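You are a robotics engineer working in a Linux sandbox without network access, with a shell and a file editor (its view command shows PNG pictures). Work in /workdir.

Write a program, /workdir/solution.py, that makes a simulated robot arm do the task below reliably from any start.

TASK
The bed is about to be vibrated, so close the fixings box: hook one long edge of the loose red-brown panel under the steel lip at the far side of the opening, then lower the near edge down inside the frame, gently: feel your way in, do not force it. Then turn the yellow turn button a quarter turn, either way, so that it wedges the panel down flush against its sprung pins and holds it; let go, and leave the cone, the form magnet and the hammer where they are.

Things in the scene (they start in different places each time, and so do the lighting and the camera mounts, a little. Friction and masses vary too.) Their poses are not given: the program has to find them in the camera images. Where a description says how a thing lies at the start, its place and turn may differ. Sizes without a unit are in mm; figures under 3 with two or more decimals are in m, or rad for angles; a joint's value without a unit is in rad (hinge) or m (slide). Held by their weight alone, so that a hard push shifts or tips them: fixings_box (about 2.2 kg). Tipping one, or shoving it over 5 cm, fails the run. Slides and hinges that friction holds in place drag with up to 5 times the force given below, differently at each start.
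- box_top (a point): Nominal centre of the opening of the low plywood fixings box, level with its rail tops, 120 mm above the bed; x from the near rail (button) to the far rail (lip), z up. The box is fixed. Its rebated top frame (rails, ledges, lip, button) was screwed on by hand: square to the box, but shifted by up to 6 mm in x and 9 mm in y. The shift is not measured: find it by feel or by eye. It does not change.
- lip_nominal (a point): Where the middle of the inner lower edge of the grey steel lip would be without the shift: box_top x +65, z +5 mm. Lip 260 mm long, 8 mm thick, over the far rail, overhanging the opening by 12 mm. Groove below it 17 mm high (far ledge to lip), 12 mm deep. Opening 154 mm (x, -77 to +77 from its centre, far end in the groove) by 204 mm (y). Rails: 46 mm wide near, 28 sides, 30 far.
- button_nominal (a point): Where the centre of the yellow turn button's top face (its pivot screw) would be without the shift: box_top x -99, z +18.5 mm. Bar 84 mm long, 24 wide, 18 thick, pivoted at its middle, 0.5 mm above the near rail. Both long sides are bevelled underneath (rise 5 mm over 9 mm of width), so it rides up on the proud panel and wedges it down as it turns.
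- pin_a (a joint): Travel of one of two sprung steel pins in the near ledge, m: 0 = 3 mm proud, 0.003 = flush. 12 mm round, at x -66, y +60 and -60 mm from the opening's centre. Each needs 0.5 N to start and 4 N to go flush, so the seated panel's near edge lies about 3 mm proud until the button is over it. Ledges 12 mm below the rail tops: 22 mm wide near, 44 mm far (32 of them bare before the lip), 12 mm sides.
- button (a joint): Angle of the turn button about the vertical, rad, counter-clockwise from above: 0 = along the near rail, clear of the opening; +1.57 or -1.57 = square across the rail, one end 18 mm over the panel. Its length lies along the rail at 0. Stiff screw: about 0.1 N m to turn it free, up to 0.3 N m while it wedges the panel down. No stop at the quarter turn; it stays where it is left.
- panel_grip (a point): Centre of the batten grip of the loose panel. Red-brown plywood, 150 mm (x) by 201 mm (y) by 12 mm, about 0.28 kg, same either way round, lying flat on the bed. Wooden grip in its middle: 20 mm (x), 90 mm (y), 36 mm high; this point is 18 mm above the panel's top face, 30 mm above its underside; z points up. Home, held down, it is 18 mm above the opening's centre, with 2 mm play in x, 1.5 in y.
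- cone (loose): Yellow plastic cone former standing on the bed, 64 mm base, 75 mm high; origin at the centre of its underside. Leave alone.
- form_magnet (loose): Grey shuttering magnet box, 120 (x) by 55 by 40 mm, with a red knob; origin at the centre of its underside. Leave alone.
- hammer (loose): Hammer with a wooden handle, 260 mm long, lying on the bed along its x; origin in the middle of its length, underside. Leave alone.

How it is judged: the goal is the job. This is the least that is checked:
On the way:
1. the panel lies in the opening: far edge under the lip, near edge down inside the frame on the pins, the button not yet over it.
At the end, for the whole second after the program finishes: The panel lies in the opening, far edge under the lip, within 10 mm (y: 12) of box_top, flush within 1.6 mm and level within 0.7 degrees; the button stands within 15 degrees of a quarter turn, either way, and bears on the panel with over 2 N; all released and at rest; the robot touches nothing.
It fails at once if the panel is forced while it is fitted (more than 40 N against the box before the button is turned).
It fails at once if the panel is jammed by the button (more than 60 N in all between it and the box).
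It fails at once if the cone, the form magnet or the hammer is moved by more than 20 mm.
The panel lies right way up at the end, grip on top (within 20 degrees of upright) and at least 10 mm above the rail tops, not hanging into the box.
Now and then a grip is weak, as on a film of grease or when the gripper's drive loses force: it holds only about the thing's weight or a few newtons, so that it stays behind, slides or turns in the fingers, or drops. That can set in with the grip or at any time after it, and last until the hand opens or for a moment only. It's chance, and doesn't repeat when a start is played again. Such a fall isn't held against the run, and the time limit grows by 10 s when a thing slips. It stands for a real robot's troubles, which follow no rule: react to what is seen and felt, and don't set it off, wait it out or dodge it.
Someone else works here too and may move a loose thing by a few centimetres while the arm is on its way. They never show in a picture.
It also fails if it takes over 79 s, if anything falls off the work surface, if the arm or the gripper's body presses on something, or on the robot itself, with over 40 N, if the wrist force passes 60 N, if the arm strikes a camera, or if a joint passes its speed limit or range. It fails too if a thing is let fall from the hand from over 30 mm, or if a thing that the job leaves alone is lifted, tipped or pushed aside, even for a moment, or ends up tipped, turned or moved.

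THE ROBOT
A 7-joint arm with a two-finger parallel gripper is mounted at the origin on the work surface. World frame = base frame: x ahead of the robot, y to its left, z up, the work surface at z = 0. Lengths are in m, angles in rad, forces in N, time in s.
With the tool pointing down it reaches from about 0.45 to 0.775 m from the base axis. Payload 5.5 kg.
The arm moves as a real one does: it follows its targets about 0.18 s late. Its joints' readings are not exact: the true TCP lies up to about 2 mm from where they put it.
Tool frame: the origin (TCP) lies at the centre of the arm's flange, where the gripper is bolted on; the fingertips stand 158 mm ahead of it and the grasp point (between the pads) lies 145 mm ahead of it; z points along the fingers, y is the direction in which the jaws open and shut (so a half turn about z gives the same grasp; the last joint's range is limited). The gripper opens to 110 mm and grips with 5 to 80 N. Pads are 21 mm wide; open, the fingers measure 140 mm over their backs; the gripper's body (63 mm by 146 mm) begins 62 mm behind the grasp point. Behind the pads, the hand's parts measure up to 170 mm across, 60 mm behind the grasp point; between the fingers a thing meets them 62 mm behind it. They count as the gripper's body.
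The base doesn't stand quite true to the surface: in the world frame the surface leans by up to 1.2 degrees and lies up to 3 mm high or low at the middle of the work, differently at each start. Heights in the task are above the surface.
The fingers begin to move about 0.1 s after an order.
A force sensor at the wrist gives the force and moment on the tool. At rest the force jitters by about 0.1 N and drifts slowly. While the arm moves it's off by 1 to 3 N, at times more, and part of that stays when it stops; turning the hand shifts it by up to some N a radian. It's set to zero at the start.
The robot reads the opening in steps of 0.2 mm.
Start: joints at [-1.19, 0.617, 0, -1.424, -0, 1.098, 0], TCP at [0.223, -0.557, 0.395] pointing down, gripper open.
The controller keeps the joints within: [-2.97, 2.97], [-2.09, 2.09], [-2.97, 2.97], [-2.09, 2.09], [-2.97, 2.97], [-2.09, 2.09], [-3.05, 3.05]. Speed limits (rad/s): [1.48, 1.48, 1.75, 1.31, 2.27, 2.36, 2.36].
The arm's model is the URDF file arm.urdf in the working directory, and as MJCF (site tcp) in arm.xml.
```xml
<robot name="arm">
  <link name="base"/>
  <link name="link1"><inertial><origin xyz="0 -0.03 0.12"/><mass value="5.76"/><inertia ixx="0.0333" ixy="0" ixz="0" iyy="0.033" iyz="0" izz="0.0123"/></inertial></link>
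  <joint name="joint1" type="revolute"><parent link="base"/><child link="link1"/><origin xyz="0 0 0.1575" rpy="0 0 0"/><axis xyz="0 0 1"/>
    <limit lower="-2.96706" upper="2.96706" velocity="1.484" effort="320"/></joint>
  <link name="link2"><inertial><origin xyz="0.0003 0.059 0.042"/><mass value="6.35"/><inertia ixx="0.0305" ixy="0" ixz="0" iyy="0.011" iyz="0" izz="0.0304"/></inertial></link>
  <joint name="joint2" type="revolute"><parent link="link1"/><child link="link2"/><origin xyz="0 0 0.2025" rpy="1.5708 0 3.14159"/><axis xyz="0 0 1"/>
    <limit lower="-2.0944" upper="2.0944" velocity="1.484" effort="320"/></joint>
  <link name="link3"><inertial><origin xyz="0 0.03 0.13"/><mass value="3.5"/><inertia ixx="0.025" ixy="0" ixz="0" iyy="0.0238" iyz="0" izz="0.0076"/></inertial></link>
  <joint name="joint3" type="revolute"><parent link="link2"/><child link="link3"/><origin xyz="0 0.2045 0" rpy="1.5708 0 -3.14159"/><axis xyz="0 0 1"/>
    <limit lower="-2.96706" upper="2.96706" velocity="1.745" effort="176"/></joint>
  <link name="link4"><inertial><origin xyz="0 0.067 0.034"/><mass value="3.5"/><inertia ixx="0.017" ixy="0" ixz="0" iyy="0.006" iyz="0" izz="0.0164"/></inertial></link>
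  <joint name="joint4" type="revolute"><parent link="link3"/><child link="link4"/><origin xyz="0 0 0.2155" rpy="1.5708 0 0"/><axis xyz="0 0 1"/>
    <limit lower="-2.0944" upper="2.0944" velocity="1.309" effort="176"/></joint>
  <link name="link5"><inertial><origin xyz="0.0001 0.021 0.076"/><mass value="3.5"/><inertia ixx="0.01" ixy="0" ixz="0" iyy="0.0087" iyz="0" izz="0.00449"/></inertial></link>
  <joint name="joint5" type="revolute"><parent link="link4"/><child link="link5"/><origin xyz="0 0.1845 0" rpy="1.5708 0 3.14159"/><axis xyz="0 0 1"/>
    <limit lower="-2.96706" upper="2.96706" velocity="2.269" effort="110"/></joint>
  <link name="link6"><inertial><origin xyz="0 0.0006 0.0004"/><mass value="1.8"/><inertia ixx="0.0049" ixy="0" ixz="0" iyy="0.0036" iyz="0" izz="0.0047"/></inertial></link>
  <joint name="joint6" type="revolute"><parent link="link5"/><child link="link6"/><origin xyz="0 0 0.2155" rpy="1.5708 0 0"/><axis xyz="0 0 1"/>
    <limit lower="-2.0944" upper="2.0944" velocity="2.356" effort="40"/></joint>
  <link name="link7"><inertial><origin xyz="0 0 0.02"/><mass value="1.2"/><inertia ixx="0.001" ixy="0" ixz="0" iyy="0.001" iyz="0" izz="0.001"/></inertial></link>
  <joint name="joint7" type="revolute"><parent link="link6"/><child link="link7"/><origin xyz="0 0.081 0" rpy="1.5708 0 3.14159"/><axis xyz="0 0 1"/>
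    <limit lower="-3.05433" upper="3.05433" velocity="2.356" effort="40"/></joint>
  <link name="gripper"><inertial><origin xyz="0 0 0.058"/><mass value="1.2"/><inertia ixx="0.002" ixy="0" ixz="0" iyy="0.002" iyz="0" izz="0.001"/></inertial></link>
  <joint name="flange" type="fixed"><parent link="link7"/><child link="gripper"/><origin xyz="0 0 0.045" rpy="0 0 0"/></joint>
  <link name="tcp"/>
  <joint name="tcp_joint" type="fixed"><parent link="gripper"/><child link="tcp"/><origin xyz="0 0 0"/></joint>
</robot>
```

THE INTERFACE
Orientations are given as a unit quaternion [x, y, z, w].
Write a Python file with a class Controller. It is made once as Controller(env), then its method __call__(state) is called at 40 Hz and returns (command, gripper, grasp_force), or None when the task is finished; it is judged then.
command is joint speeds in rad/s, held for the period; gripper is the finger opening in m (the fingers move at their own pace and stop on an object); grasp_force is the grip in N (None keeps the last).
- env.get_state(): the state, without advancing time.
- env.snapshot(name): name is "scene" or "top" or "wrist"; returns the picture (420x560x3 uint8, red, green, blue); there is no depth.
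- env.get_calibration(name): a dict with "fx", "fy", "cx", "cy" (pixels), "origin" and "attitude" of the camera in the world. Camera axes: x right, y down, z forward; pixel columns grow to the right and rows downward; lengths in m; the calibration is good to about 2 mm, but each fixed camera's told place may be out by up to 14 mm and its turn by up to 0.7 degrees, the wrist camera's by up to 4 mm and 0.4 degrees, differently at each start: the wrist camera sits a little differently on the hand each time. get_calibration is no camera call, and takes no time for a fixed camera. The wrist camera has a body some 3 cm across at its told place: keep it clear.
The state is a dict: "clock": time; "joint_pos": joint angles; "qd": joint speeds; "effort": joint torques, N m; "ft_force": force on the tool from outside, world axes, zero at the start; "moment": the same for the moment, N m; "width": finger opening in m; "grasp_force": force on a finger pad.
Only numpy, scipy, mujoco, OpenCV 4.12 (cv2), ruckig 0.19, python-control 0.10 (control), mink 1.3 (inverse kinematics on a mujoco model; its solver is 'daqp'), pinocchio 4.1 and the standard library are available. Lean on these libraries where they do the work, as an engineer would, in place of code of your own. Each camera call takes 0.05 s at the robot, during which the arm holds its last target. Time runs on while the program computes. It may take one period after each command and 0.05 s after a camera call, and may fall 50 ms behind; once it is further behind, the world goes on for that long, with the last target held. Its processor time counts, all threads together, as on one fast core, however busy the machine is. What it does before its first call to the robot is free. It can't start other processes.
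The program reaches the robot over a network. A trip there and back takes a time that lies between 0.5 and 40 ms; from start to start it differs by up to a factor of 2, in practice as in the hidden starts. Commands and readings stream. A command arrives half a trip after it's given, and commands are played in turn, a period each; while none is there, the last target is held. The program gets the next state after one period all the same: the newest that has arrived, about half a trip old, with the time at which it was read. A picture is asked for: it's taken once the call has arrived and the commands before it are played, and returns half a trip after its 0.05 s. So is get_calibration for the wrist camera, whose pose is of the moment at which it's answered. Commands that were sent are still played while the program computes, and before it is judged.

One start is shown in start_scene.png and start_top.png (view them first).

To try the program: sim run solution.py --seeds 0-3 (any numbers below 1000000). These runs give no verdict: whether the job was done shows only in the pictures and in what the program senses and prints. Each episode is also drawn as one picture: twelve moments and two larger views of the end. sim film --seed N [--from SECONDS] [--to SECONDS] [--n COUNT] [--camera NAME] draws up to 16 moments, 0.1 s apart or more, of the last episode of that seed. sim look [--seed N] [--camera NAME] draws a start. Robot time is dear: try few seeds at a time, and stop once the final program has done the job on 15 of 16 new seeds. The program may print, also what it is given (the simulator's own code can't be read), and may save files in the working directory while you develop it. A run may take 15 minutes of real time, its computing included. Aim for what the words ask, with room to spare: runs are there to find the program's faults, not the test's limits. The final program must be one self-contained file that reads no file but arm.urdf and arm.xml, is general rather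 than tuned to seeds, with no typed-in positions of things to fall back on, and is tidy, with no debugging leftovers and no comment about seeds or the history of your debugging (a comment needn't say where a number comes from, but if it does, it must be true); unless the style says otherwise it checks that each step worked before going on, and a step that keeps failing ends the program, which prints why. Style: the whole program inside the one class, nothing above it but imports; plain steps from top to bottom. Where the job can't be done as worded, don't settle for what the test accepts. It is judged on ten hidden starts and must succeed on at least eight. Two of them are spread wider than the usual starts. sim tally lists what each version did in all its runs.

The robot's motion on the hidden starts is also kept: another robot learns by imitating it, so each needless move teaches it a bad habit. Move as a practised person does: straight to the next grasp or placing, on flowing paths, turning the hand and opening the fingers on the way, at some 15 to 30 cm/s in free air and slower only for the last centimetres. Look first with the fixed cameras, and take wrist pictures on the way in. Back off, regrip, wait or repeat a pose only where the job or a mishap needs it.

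```bash
cd /workdir; ls -la; cat arm.xml; sim --help; nproc
```

View /workdir/start_scene.png

View /workdir/start_top.png

```text
total 648
drwxr-xr-x  3 agent agent   4096 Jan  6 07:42 .
drwxr-xr-x 23 root  root    4096 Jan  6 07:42 ..
-rw-r--r--  1 agent agent   3282 Jan  1  1970 arm.urdf
-rw-r--r--  1 agent agent   2236 Jan  1  1970 arm.xml
drwxr-xr-x  2 agent agent   4096 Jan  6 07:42 pics
-rw-r--r--  1 agent agent 330238 Jan  1  1970 start_scene.png
-rw-r--r--  1 agent agent 309090 Jan  1  1970 start_top.png
<mujoco model="arm">
  <compiler angle="radian" eulerseq="XYZ"/>
  <worldbody>
    <body name="link1" pos="0 0 0.1575" euler="0 0 0">
      <joint name="joint1" axis="0 0 1" range="-2.96706 2.96706" armature="6.61"/>
      <inertial pos="0 -0.03 0.12" mass="5.76" fullinertia="0.0333 0.033 0.0123 0 0 0"/>
      <body name="link2" pos="0 0 0.2025" euler="1.5708 0 3.14159">
        <joint name="joint2" axis="0 0 1" range="-2.0944 2.0944" armature="6.61"/>
        <inertial pos="0.0003 0.059 0.042" mass="6.35" fullinertia="0.0305 0.011 0.0304 0 0 0"/>
        <body name="link3" pos="0 0.2045 0" euler="1.5708 0 -3.14159">
          <joint name="joint3" axis="0 0 1" range="-2.96706 2.96706" armature="3.13"/>
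          <inertial pos="0 0.03 0.13" mass="3.5" fullinertia="0.025 0.0238 0.0076 0 0 0"/>
          <body name="link4" pos="0 0 0.2155" euler="1.5708 0 0">
            <joint name="joint4" axis="0 0 1" range="-2.0944 2.0944" armature="3.13"/>
            <inertial pos="0 0.067 0.034" mass="3.5" fullinertia="0.017 0.006 0.0164 0 0 0"/>
            <body name="link5" pos="0 0.1845 0" euler="1.5708 0 3.14159">
              <joint name="joint5" axis="0 0 1" range="-2.96706 2.96706" armature="1.76"/>
              <inertial pos="0.0001 0.021 0.076" mass="3.5" fullinertia="0.01 0.0087 0.00449 0 0 0"/>
              <body name="link6" pos="0 0 0.2155" euler="1.5708 0 0">
                <joint name="joint6" axis="0 0 1" range="-2.0944 2.0944" armature="0.514"/>
                <inertial pos="0 0.0006 0.0004" mass="1.8" fullinertia="0.0049 0.0036 0.0047 0 0 0"/>
                <body name="link7" pos="0 0.081 0" euler="1.5708 0 3.14159">
                  <joint name="joint7" axis="0 0 1" range="-3.05433 3.05433" armature="0.504"/>
                  <inertial pos="0 0 0.02" mass="1.2" fullinertia="0.001 0.001 0.001 0 0 0"/>
                  <body name="gripper" pos="0 0 0.045" euler="0 0 0">
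                    <inertial pos="0 0 0.058" mass="1.2" diaginertia="0.002 0.002 0.001"/>
                    <site name="tcp" pos="0 0 0"/>
                  </body>
                </body>
              </body>
            </body>
          </body>
        </body>
      </body>
    </body>
  </worldbody>
</mujoco>usage: sim [-h] {run,look,film,tally} ...

positional arguments:
  {run,look,film,tally}

options:
  -h, --help            show this help message and exit
4
```

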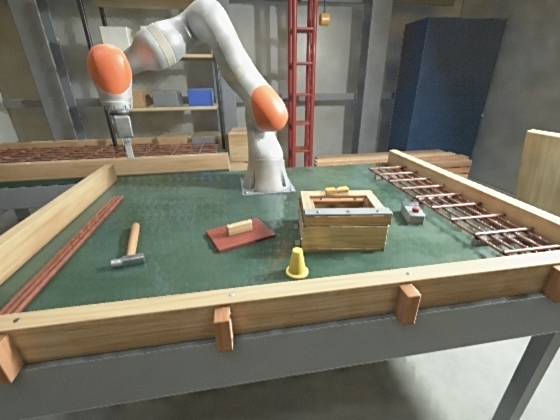

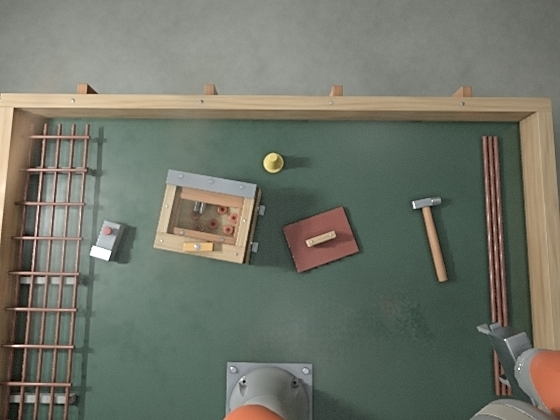

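```bash
cd /workdir; for c in run look film tally; do sim $c --help; done; ls pics; python -c "import sys;print(sys.version)"; python -c "import matplotlib; print('mpl')"; sim tally
```

```bash
cd /workdir; for s in 1 2 3 4 5 6; do sim look --seed $s --camera top; done; sim look --seed 1 --camera wrist; sim look --seed 1; ls pics
```

```text
usage: sim run [-h] [--seeds SEEDS] [--film] program

positional arguments:
  program

options:
  -h, --help     show this help message and exit
  --seeds SEEDS
  --film
usage: sim look [-h] [--seed SEED] [--camera CAMERA]

options:
  -h, --help       show this help message and exit
  --seed SEED
  --camera CAMERA
usage: sim film [-h] [--seed SEED] [--from START] [--to STOP] [--n N]
                [--camera CAMERA]

options:
  -h, --help       show this help message and exit
  --seed SEED
  --from START
  --to STOP
  --n N
  --camera CAMERA
usage: sim tally [-h] [program]

positional arguments:
  program

options:
  -h, --help  show this help message and exit
3.13.15 (main, Aug  5 2026, 12:25:43) [GCC 15.3.0]
mpl
no runs yet
```

```text
picture: /workdir/pics/look_1.png
picture: /workdir/pics/look_2.png
picture: /workdir/pics/look_3.png
picture: /workdir/pics/look_4.png
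picture: /workdir/pics/look_5.png
picture: /workdir/pics/look_6.png
picture: /workdir/pics/look_7.png
picture: /workdir/pics/look_8.png
look_1.png
look_2.png
look_3.png
look_4.png
look_5.png
look_6.png
look_7.png
look_8.png
```

```bash
cd /workdir; python -c "
import cv2,numpy as np
im=[cv2.imread(f'pics/look_{i}.png') for i in range(1,9)]
print([i.shape for i in im])
cv2.imwrite('m.png',np.vstack([np.hstack(im[:3]),np.hstack(im[3:6])]))"
```

View /workdir/m.png

View /workdir/pics/look_7.png

```text
[(420, 560, 3), (420, 560, 3), (420, 560, 3), (420, 560, 3), (420, 560, 3), (420, 560, 3), (420, 560, 3), (420, 560, 3)]
```

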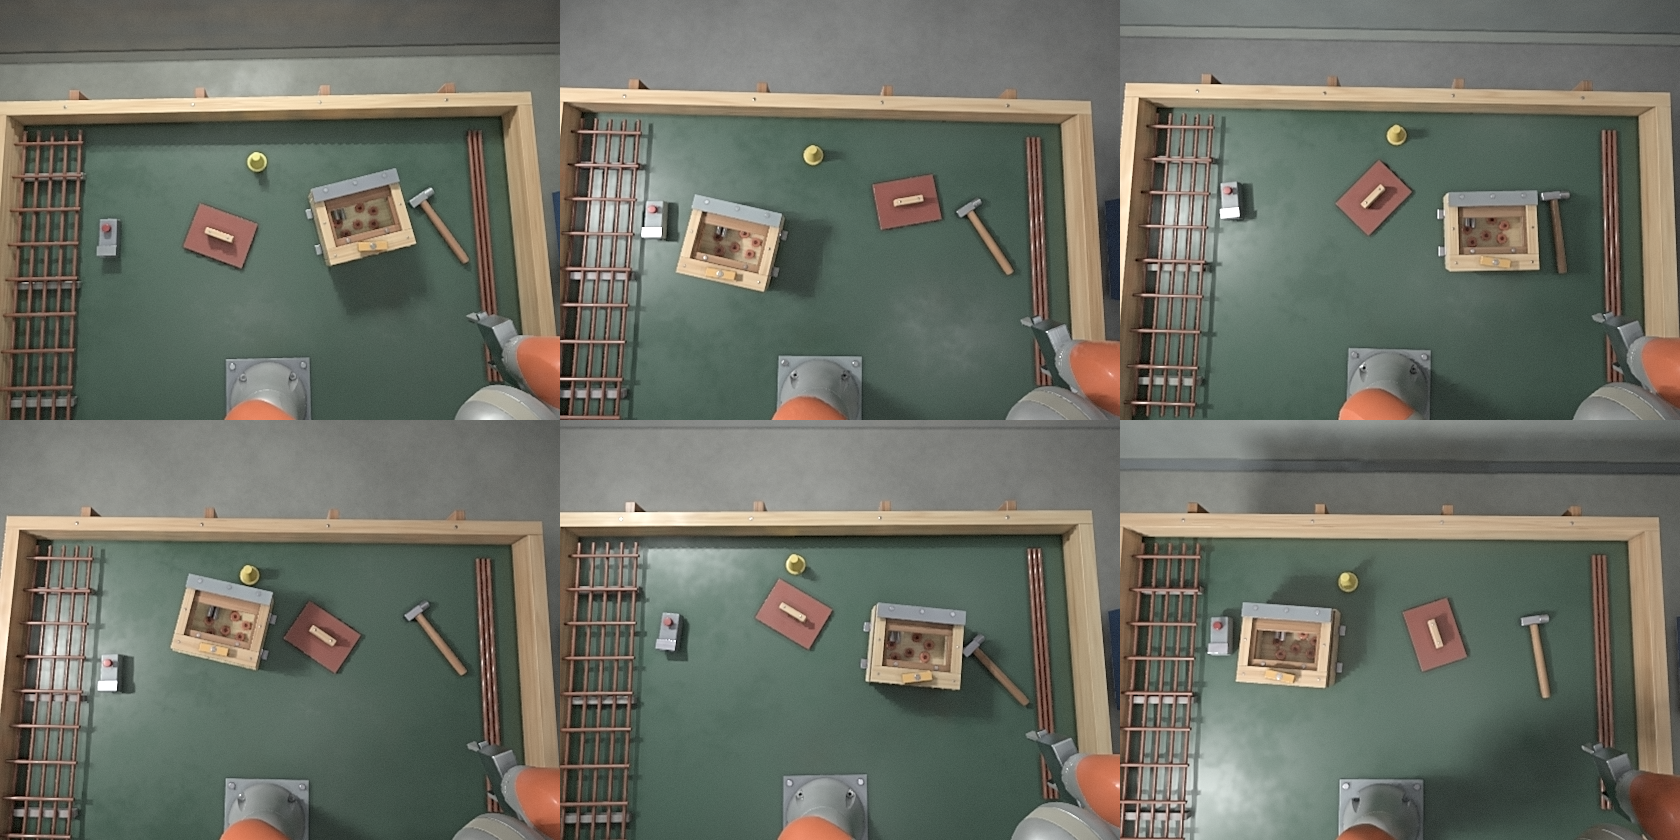

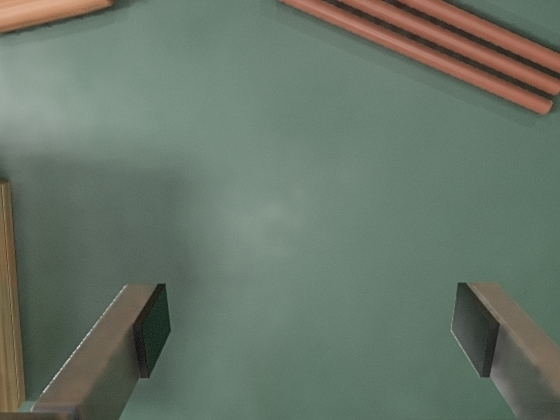

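```bash
cd /workdir; mkdir -p dev data; cat > dev/p0.py <<'E'
import numpy as np, pickle, mujoco, time
from scipy.spatial.transform import Rotation as Rot
class Controller:
    def __init__(s, env):
        s.env=env
        m=mujoco.MjModel.from_xml_path('arm.xml'); d=mujoco.MjData(m)
        st=env.get_state(); print(st)
        d.qpos[:]=st['joint_pos']; mujoco.mj_kinematics(m,d)
        p=d.site_xpos[0].copy(); R=d.site_xmat[0].reshape(3,3).copy(); print(p,R)
        out={}
        for n in ('top','scene','wrist'):
            c=env.get_calibration(n); print(n,c, env.get_state()['clock'])
            out[n]=(c,env.snapshot(n)); print(env.get_state()['clock'])
        print('cam in tool',R.T@(np.array(c['origin'])-p), R.T@Rot.from_quat(c['attitude']).as_matrix())
        pickle.dump(out,open('data/p0_%d.pkl'%(time.time()*1000),'wb'))
        s.n=0
    def __call__(s,st):
        s.n+=1; print(st['clock'],st['ft_force'],st['width'])
        if s.n>3: return None
        return np.zeros(7),0.11,20
E
sim run dev/p0.py --seeds 1-2; ls data pics
```

```text
seed 1: ran (1.65 s)
  peaks (forces smoothed over 0.04 s; joint_speed as a share of its limit): {'wrist_N': 0.02, 'joint_speed': 0.0}
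  printed:
    {'clock': 0.0, 'joint_pos': array([-1.18999496e+00,  6.17313424e-01,  5.39689790e-06, -1.42441923e+00,
            8.08500623e-06,  1.09831364e+00, -1.20091117e-05]), 'qd': array([-0.00262236, -0.00047775,  0.00344787,  0.00219673,  0.00193322,
            0.00238054,  0.00131404]), 'effort': array([ 9.67378313e-01, -6.00761009e+01,  3.23326713e-02,  2.47737647e+01,
           -5.68920179e-01, -1.84017369e-02,  6.24764743e-03]), 'ft_force': array([0., 0., 0.]), 'moment': array([ 0.00569619, -0.01303261,  0.00385583]), 'grasp_force': 0.0, 'width': 0.110453}
    [ 0.22291454 -0.55680309  0.39499334] [[-3.71675577e-01  9.28362495e-01  5.85166947e-04]
     [ 9.28361396e-01  3.71676038e-01 -1.42855419e-03]
     [-1.54370866e-03  1.22877013e-05 -9.99998808e-01]]
    top {'fx': 388.7581942665727, 'fy': 388.7581942665727, 'cx': 277.20705547687345, 'cy': 212.90300175545326, 'origin': array([ 0.44700155, -0.02744949,  1.25879453]), 'attitude': array([-0.69898568,  0.71329777, -0.03408769,  0.03825351])} 0.0
    0.0667
    scene {'fx': 286.3823528876385, 'fy': 286.3823528876385, 'cx': 280.53627516043406, 'cy': 210.7652396912661, 'origin': array([ 1.41385133, -0.18322334,  0.44380625]), 'attitude': array([ 0.63696538,  0.53374683, -0.35342869, -0.42950854])} 0.0667
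    0.1417
    wrist {'fx': 409.03385253936005, 'fy': 409.03385253936005, 'cx': 290.5947564170647, 'cy': 210.8897579991523, 'origin': array([ 0.26277495, -0.63147694,  0.37416434]), 'attitude': array([-0.18656409,  0.96850841,  0.16180662, -0.03168455])} 0.1667
    0.25
    cam in tool [-0.08410731  0.00925017  0.02095898] [[ 4.64045959e-05  9.45126659e-01  3.26704140e-01]
     [-9.99999488e-01  3.74238646e-04 -9.40601331e-04]
     [-1.01125271e-03 -3.26703929e-01  9.45126193e-01]]
    0.25 [-0.04415735  0.01363032 -0.28646827] 0.110453
    0.275 [-0.10498969 -0.10106404 -0.23258943] 0.110453
    0.3 [-0.13452575 -0.1013607   0.01148909] 0.110453
    0.325 [-0.0161105   0.0753413  -0.02315068] 0.110453
seed 2: ran (1.63 s)
  peaks (forces smoothed over 0.04 s; joint_speed as a share of its limit): {'wrist_N': 0.03, 'joint_speed': 0.0}
  printed:
    {'clock': 0.0, 'joint_pos': array([-1.18995622e+00,  6.17314339e-01,  2.41040144e-05, -1.42439314e+00,
           -2.31864337e-05,  1.09833678e+00,  7.19112974e-06]), 'qd': array([ 0.00198449,  0.00111355,  0.00164675, -0.00248296,  0.00128226,
            0.00046886,  0.00040689]), 'effort': array([-4.90036917e-01, -5.98662427e+01, -6.83876422e-01,  2.48691040e+01,
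           -6.48198948e-01, -4.16958849e-02, -1.09745269e-03]), 'ft_force': array([0., 0., 0.]), 'moment': array([ 0.00143457,  0.00748422, -0.00407619]), 'grasp_force': 0.0, 'width': 0.110453}
    [ 0.22294291 -0.55679726  0.3950021 ] [[-3.71721075e-01  9.28344288e-01  5.70203309e-04]
     [ 9.28343176e-01  3.71721513e-01 -1.43673881e-03]
     [-1.54574511e-03 -4.72174633e-06 -9.99998805e-01]]
    top {'fx': 388.7581942665727, 'fy': 388.7581942665727, 'cx': 277.20705547687345, 'cy': 212.90300175545326, 'origin': array([ 0.44013857, -0.03332927,  1.27013061]), 'attitude': array([ 0.71066275, -0.70090611,  0.04627247, -0.03934396])} 0.0
    0.0667
    scene {'fx': 286.3823528876385, 'fy': 286.3823528876385, 'cx': 280.53627516043406, 'cy': 210.7652396912661, 'origin': array([ 1.41518734, -0.15872416,  0.48234231]), 'attitude': array([ 0.63513013,  0.55338822, -0.3546028 , -0.40574383])} 0.0667
    0.1333
    wrist {'fx': 409.03385253936005, 'fy': 409.03385253936005, 'cx': 290.5947564170647, 'cy': 210.8897579991523, 'origin': array([ 0.26277826, -0.63147899,  0.37415974]), 'attitude': array([-0.18656416,  0.96850838,  0.16180671, -0.03168466])} 0.1583
    0.2333
    cam in tool [-0.08410569  0.00922022  0.02097234] [[ 9.52350712e-05  9.45125900e-01  3.26706328e-01]
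     [-9.99999501e-01  4.14912779e-04 -9.08797181e-04]
     [-9.94482383e-04 -3.26706078e-01  9.45125468e-01]]
    0.2333 [-0.08285542 -0.00682199 -0.14490139] 0.110453
    0.2583 [ 0.0938288  -0.02986296  0.00283304] 0.110453
    0.2833 [-0.17834954  0.00334312 -0.20097939] 0.110453
    0.3083 [ 0.05033563  0.10964519 -0.14158241] 0.110453
seed 1 drawn, picture: /workdir/pics/film_2_1.png
seed 2 drawn, picture: /workdir/pics/film_2_2.png
2 run
data:
p0_1799221603830.pkl
p0_1799221603978.pkl

pics:
film_2_1.png
film_2_2.png
look_1.png
look_2.png
look_3.png
look_4.png
look_5.png
look_6.png
look_7.png
look_8.png
```

```bash
cd /workdir; python -c "
import cv2,numpy as np,pickle,glob
f=sorted(glob.glob('data/p0*'))
d=[pickle.load(open(x,'rb')) for x in f]
a=d[0]['top'][1][140:300,170:430]; b=d[1]['top'][1][160:320,100:360]
im=np.vstack([cv2.resize(x,None,fx=4,fy=4,interpolation=cv2.INTER_CUBIC) for x in (a,b)])
cv2.imwrite('m.png',im[...,::-1])
cv2.imwrite('m2.png',cv2.resize(np.vstack([d[0]['wrist'][1][230:],d[1]['wrist'][1][230:]]),None,fx=3,fy=3,interpolation=cv2.INTER_CUBIC)[...,::-1])
"; for s in $(seq 7 30); do sim look --seed $s --camera top >/dev/null; done; ls pics
```

View /workdir/m.png

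View /workdir/m2.png

```text
film_2_1.png
film_2_2.png
look_1.png
look_10.png
look_11.png
look_12.png
look_13.png
look_14.png
look_15.png
look_16.png
look_17.png
look_18.png
look_19.png
look_2.png
look_20.png
look_21.png
look_22.png
look_23.png
look_24.png
look_25.png
look_26.png
look_27.png
look_28.png
look_29.png
look_3.png
look_30.png
look_31.png
look_32.png
look_4.png
look_5.png
look_6.png
look_7.png
look_8.png
look_9.png
```

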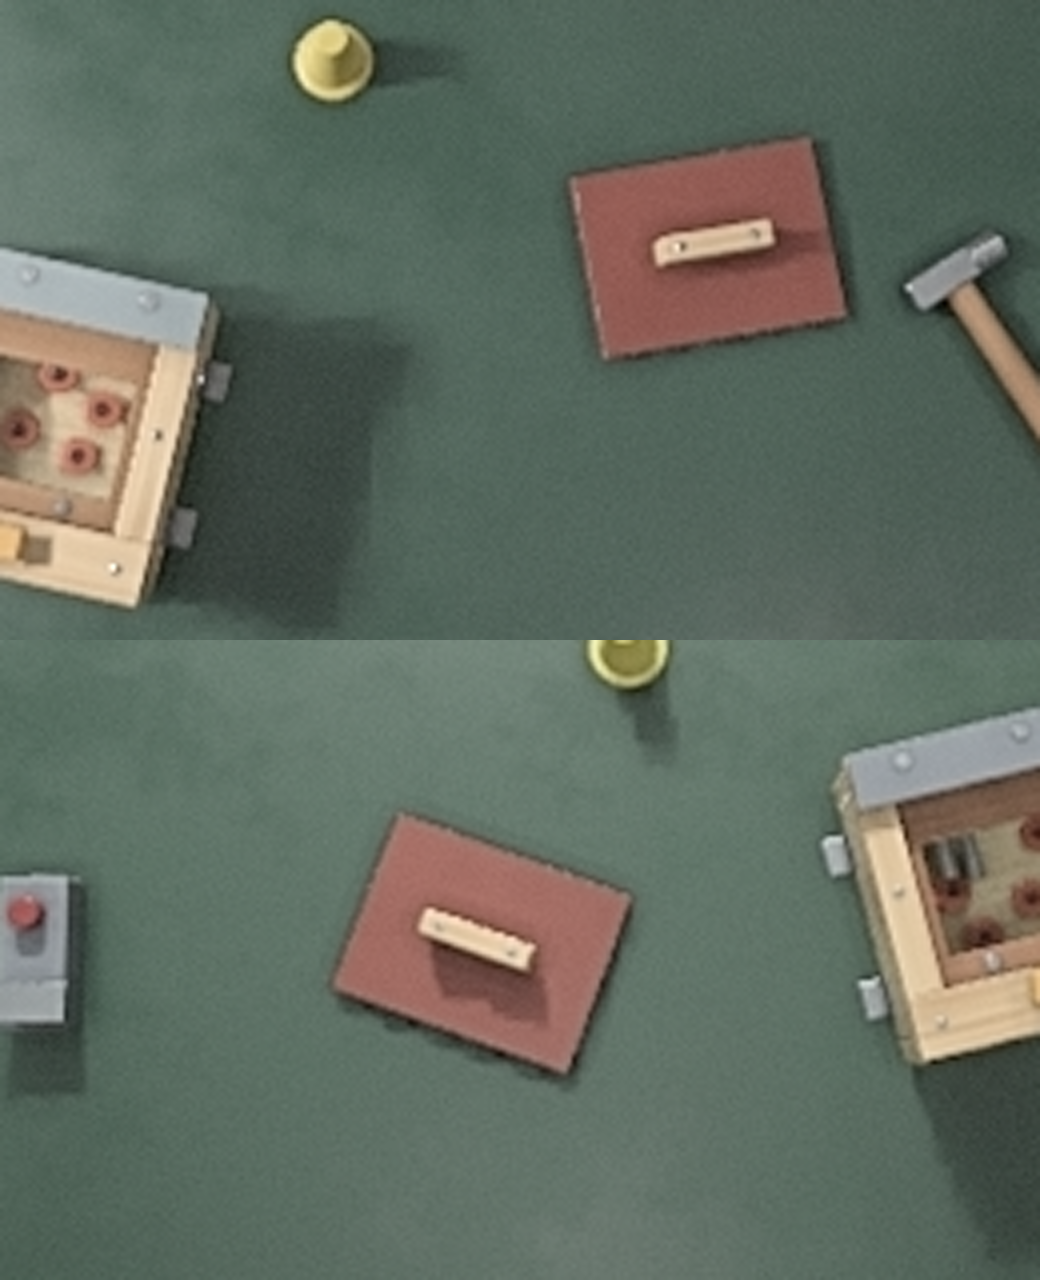

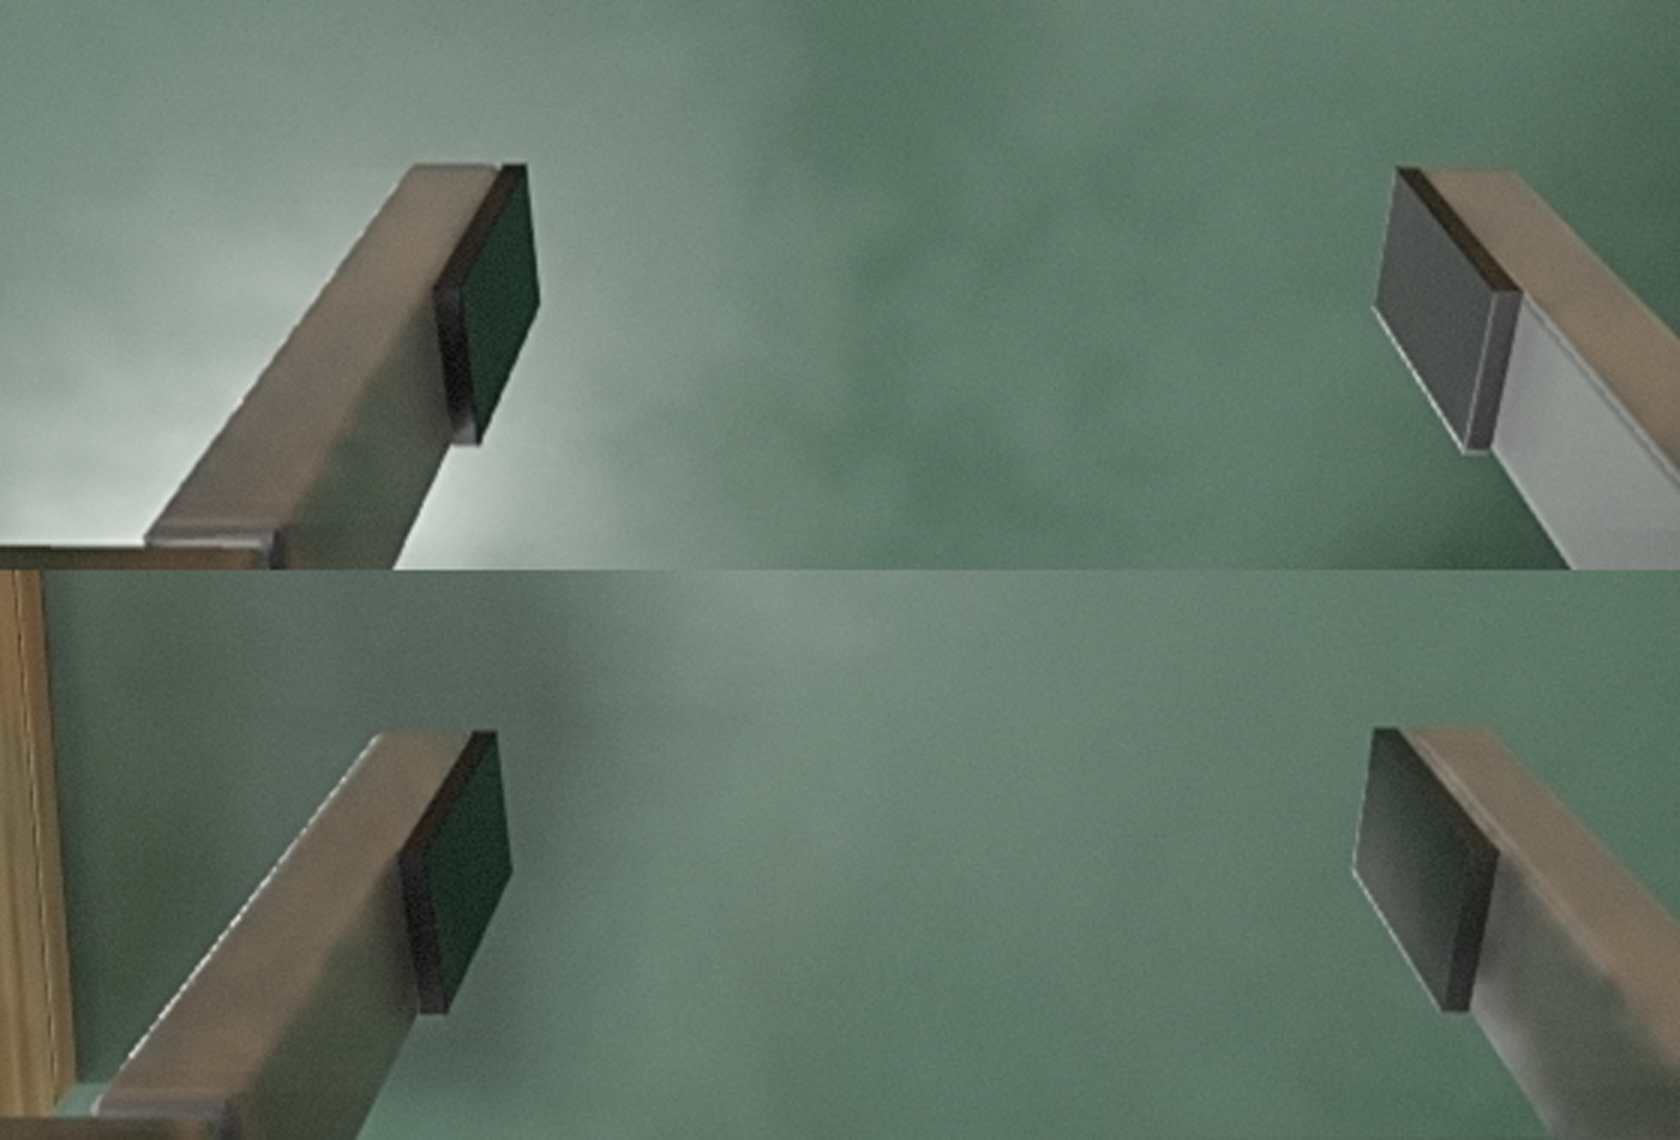

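```bash
cd /workdir; python -c "
import cv2,numpy as np
im=[cv2.imread(f'pics/look_{i}.png')[90:340,60:500] for i in range(9,33)]
cv2.imwrite('m.png',np.vstack([np.hstack(im[i:i+4]) for i in range(0,24,4)]))"
```

View /workdir/m.png

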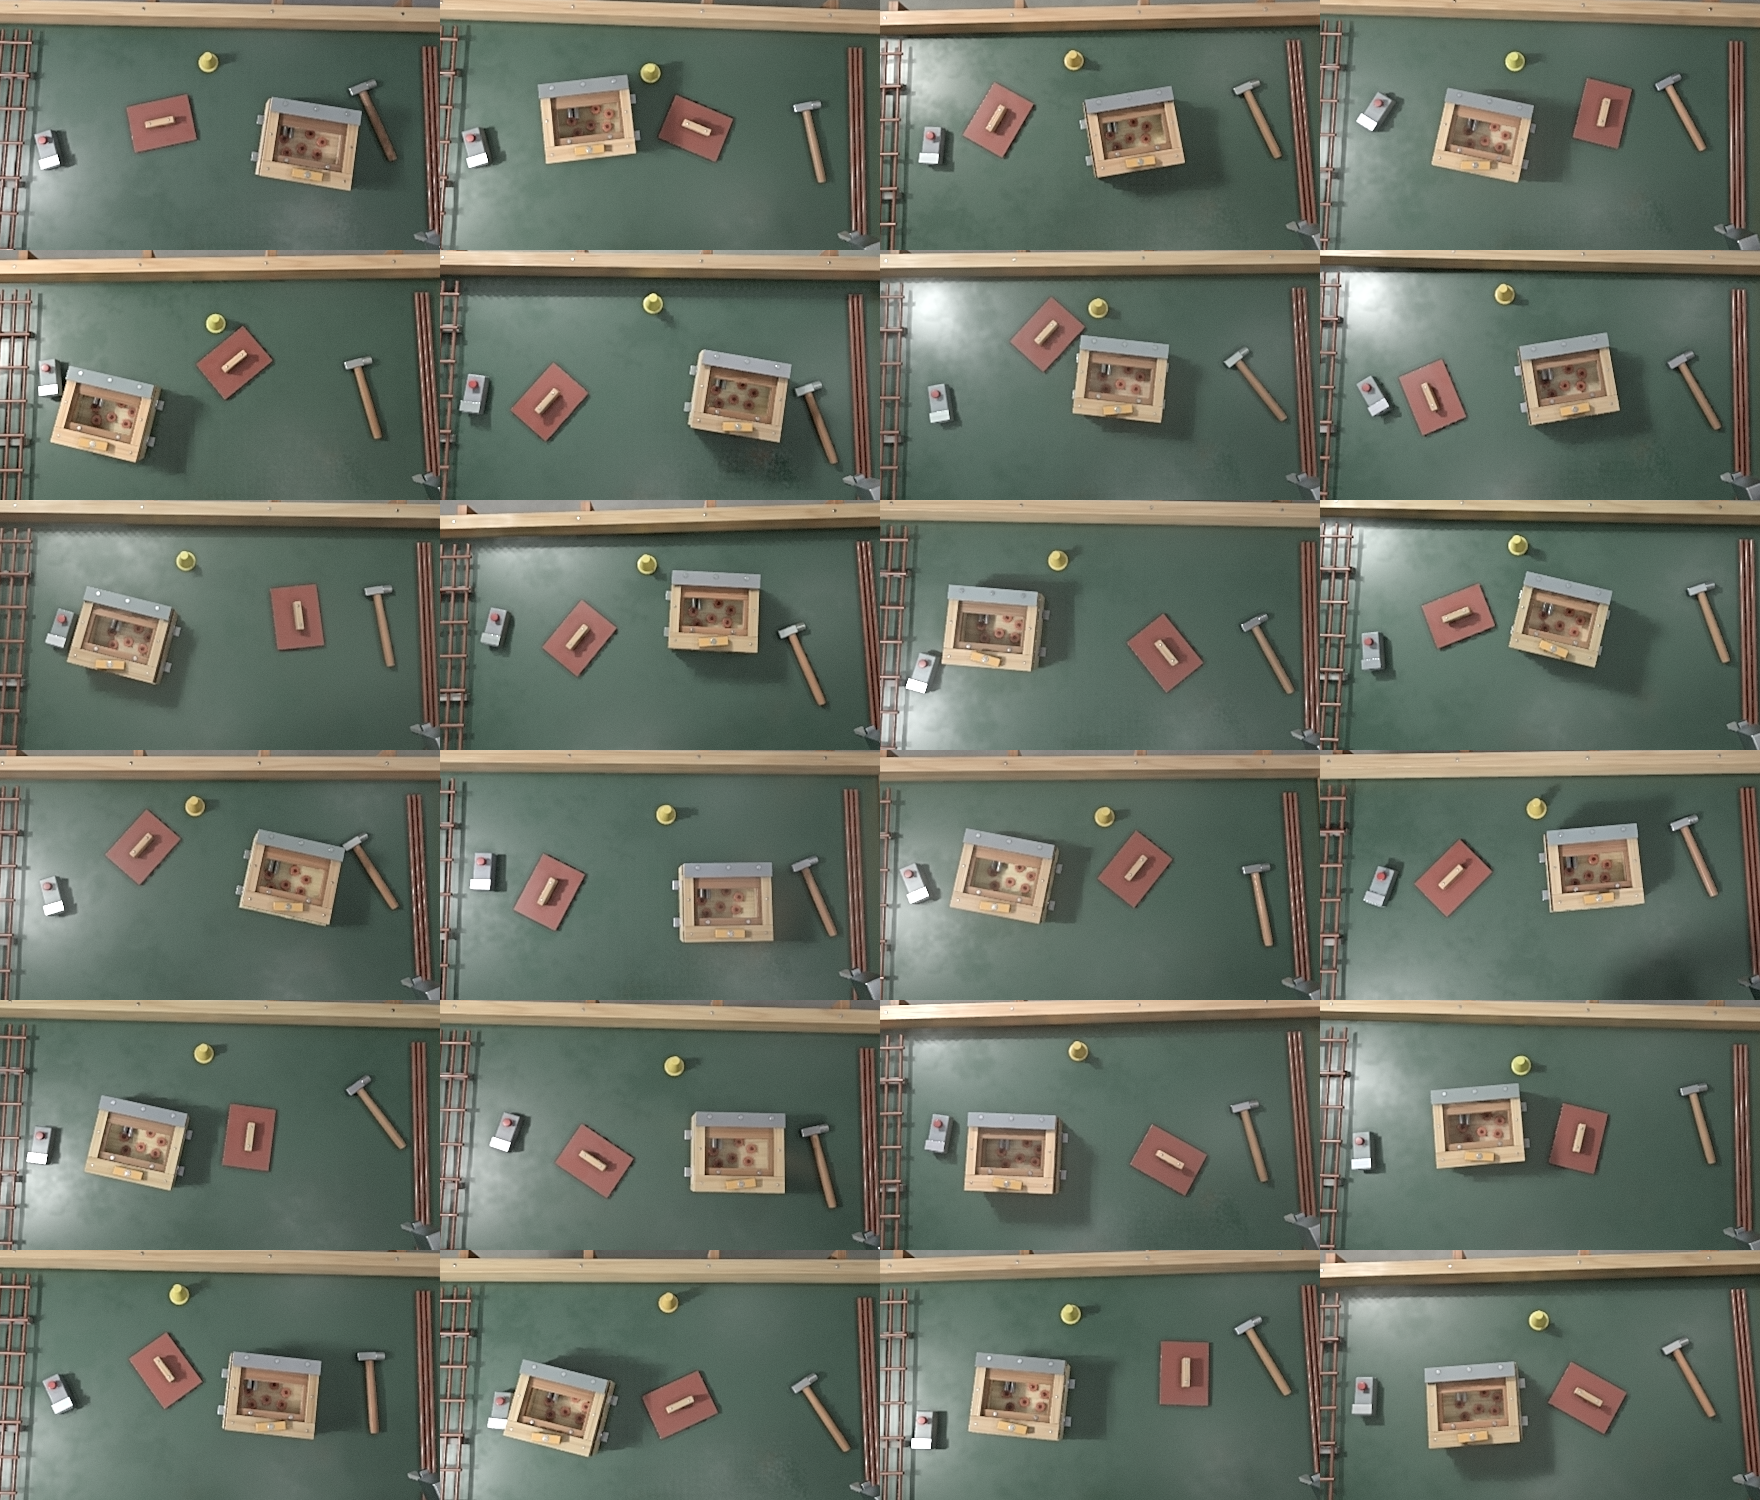

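```bash
cd /workdir; cat > dev/p1.py <<'E'
import numpy as np, pickle, mujoco, time, cv2, mink
from scipy.spatial.transform import Rotation as Rot
class Controller:
    DT=0.025
    def __init__(s, env):
        s.env=env
        s.model=mujoco.MjModel.from_xml_path('arm.xml'); s.data=mujoco.MjData(s.model)
        s.cfg=mink.Configuration(s.model)
        s.task=mink.FrameTask('tcp','site',1.0,0.5)
        s.post=mink.PostureTask(s.model,cost=[0,0,0.02,0,0,0,0]); s.post.set_target(np.zeros(7))
        s.st=env.get_state(); s.cfg.update(s.st['joint_pos'])
        T=s.fk(s.st['joint_pos'])
        s.goal=np.r_[T[:3,3],np.arctan2(T[1,0],T[0,0]),0,0]; s.moves=[]; s.t=0
        s.open=0.11; s.force=40; s.pics=[]; s.log=[]
        s.cal={n:env.get_calibration(n) for n in ('top','scene','wrist')}
        s.he=np.linalg.inv(T)@s.camT(s.cal['wrist'])
        s.gen=s.job()
    def camT(s,c):
        T=np.eye(4); T[:3,:3]=Rot.from_quat(c['attitude']).as_matrix(); T[:3,3]=c['origin']; return T
    def fk(s,q):
        s.data.qpos[:]=q; mujoco.mj_kinematics(s.model,s.data)
        T=np.eye(4); T[:3,:3]=s.data.site_xmat[0].reshape(3,3); T[:3,3]=s.data.site_xpos[0]+0.145*T[:3,2]; return T
    def move(s,g,T):
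        g=np.array(g,float); s.moves.append((g-s.goal,s.t,T)); s.goal=g
    def wait(s,T):
        for _ in range(round(T/s.DT)): yield
    def snap(s,tag,n='wrist'):
        a=s.st; im=s.env.snapshot(n); b=s.env.get_state()
        s.pics.append(dict(tag=tag,cam=n,im=im,a=a,b=b)); return im,s.fk(b['joint_pos'])@s.he
    def back(s,c,T,uv,z):
        d=np.c_[(uv[:,0]-c['cx'])/c['fx'],(uv[:,1]-c['cy'])/c['fy'],np.ones(len(uv))]@T[:3,:3].T
        return T[:3,3]+d*((z-T[2,3])/d[:,2])[:,None]
    def panel(s,im,c,T):
        f=im.astype(float)+1
        m=((f[...,0]>1.35*f[...,1])&(f[...,1]<1.2*f[...,2])).astype(np.uint8)
        m=cv2.morphologyEx(m,cv2.MORPH_OPEN,np.ones((5,5)))
        k=max(cv2.findContours(m,cv2.RETR_EXTERNAL,cv2.CHAIN_APPROX_NONE)[0],key=cv2.contourArea)
        (x,y),(w,h),a=cv2.minAreaRect((s.back(c,T,k[:,0].astype(float),0.012)[:,:2]*1000).astype(np.float32))
        print('panel',x,y,w,h,a)
        return x/1000,y/1000,np.radians(a+(90 if w>h else 0))
    def box(s,im,c,T):
        px=0.004; xs=np.arange(0.25,0.95,px); ys=np.arange(-0.6,0.6,px)
        X,Y=np.meshgrid(xs,ys); P=(np.dstack([X,Y,0*X+0.125])-T[:3,3])@T[:3,:3]
        f=cv2.remap(im,(P[...,0]/P[...,2]*c['fx']+c['cx']).astype('f'),(P[...,1]/P[...,2]*c['fy']+c['cy']).astype('f'),1).astype('f')+1
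        r,g,b=f[...,0],f[...,1],f[...,2]
        wood=((r>1.05*g)&(g>1.12*b)).astype('f'); steel=((b>0.99*g)&(b>r)).astype('f')
        u=np.arange(-45,46)*px; U,V=np.meshgrid(u,u); best=(-1e9,)
        for a in np.radians(np.arange(-44,45,2)):
            x=U*np.cos(a)+V*np.sin(a); y=abs(-U*np.sin(a)+V*np.cos(a))
            lip=(x>.065)&(x<.107)&(y<.13); ring=(x>-.123)&(x<.065)&(y<.13)&((y>.102)|(x<-.077))
            out=(x>-.14)&(x<.125)&(y<.147)&~((x>-.123)&(x<.107)&(y<.13))
            sc=cv2.filter2D(wood,-1,(ring*1.-lip-.5*out).astype('f'))+cv2.filter2D(steel,-1,(lip*1.-ring-.5*out).astype('f'))
            _,m,_,l=cv2.minMaxLoc(sc)
            if m>best[0]: best=(m,xs[l[0]],ys[l[1]],a)
        print('box',best); return best[1:]
    def job(s):
        im,_=s.snap('top','top'); s.snap('scene','scene'); s.snap('start')
        c=s.cal['top']; px,py,pa=s.panel(im,c,s.camT(c)); bx,by,ba=s.box(im,c,s.camT(c))
        yaw=ba+np.pi/2; ex=np.array([np.cos(ba),np.sin(ba)]); ey=np.array([-ex[1],ex[0]]); b=np.array([bx,by])
        s.move([*b,0.36,yaw,0,0],3); yield from s.wait(1.8); s.snap('mv'); yield from s.wait(.4); s.snap('mv'); yield from s.wait(1.4); s.snap('box')
        s.move([*b,0.30,yaw+1.57,0,0],1.8); yield from s.wait(.9); s.snap('mv'); yield from s.wait(1.5); s.snap('box')
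        s.move([*(b-.099*ex),0.19,yaw,0,0],1.8); yield from s.wait(1.0); s.snap('mv'); yield from s.wait(1.4); s.snap('button')
        pyaw=pa+np.pi/2; ref=np.arctan2(py,px)+np.pi*0.75; pyaw+=np.pi*np.round((ref-pyaw)/np.pi)
        s.move([px,py,0.22,pyaw,0,0],2.2); yield from s.wait(2.7); im,T=s.snap('panel')
        px,py,pa=s.panel(im,s.cal['wrist'],T); pa+=np.pi/2; pyaw=pa+np.pi*np.round((pyaw-pa)/np.pi)
        p=np.array([px,py])-0.02*np.array([np.cos(pyaw),np.sin(pyaw)]); s.open=0.06
        s.move([*p,0.036,pyaw,0,0],1.6); yield from s.wait(.8); s.snap('mv'); yield from s.wait(1.3); s.snap('pregrasp')
        s.open=0; yield from s.wait(1); s.snap('grasp')
        s.move([*p,0.24,pyaw,0,0],1.5); yield from s.wait(1.5); s.snap('lift')
        tl=np.radians(15)*ey
        s.move([*(b-.02*ey-.01*ex),0.24,yaw,*tl],2); yield from s.wait(1.3); s.snap('mv'); yield from s.wait(1.2); s.snap('hover')
        s.move([*(b-.02*ey-.01*ex),0.20,yaw,*tl],.8); yield from s.wait(1.3); s.snap('hover'); s.snap('top2','top');s.snap('scene2','scene')
        pickle.dump(dict(pics=s.pics,log=s.log,cal=s.cal,he=s.he,box=(bx,by,ba),panel=(px,py,pyaw)),open('data/p1_%d_%d.pkl'%(bx*1000,by*1000),'wb'))
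    def __call__(s,st):
        s.st=st
        try: next(s.gen)
        except StopIteration: return None
        s.t+=s.DT; v=s.goal.copy()
        for d,t0,T in s.moves:
            u=min(1,(s.t-t0)/T); v-=d*(1-u**3*(10-15*u+6*u*u))
        R=(Rot.from_rotvec([v[4],v[5],0])*Rot.from_euler('xz',[np.pi,v[3]])).as_matrix()
        s.task.set_target(mink.SE3.from_rotation_and_translation(mink.SO3.from_matrix(R),v[:3]-0.145*R[:,2]))
        qd=mink.solve_ik(s.cfg,[s.task,s.post],s.DT,'daqp',1e-8); qd/=max(1,np.max(abs(qd))/1.2)
        s.cfg.integrate_inplace(qd,s.DT); s.log.append((st,s.cfg.q.copy(),v))
        return qd,s.open,s.force
E
sim run dev/p1.py --seeds 1-3; ls data
```

```text
seed 1: ran (22.64 s, 0.23 s of it while the program computed)
  peaks (forces smoothed over 0.04 s; joint_speed as a share of its limit): {'wrist_N': 6.62, 'joint_speed': 0.51}
  printed:
    panel 507.26080322265625 163.87680053710938 191.0150909423828 139.5446014404297 69.12251281738281
    box (1738.5, np.float64(0.5580000000000003), np.float64(-0.2679999999999997), np.float64(0.20943951023931956))
    panel 519.1099243164062 145.2130126953125 201.35546875 150.9510955810547 69.27252197265625
seed 2: ran (22.57 s, 0.23 s of it while the program computed)
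  peaks (forces smoothed over 0.04 s; joint_speed as a share of its limit): {'wrist_N': 7.85, 'joint_speed': 0.86}; upsets: ['panel was moved 19 mm at 12.7 s']
  printed:
    panel 634.9329223632812 -271.5538330078125 144.2096405029297 195.4561767578125 10.839597702026367
    box (1684.5, np.float64(0.4980000000000002), np.float64(0.2680000000000008), np.float64(-0.20943951023931956))
    panel 618.7551879882812 -272.976806640625 147.39593505859375 198.2280731201172 11.057869911193848
seed 3: ran (22.77 s, 0.23 s of it while the program computed)
  peaks (forces smoothed over 0.04 s; joint_speed as a share of its limit): {'wrist_N': 5.69, 'joint_speed': 0.51}; upsets: ['panel was moved 25 mm at 10.8 s']
  printed:
    panel 613.1693115234375 53.419273376464844 142.3668670654297 191.85528564453125 46.59091567993164
    box (1698.0, np.float64(0.5140000000000002), np.float64(-0.3079999999999997), np.float64(0.03490658503988659))
    panel 596.9874267578125 82.52627563476562 150.34103393554688 199.51516723632812 47.34685516357422
seed 1 drawn, picture: /workdir/pics/film_5_1.png
seed 2 drawn, picture: /workdir/pics/film_5_2.png
seed 3 drawn, picture: /workdir/pics/film_5_3.png
3 run
p0_1799221603830.pkl
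p0_1799221603978.pkl
p1_498_268.pkl
p1_514_-307.pkl
p1_558_-267.pkl
```

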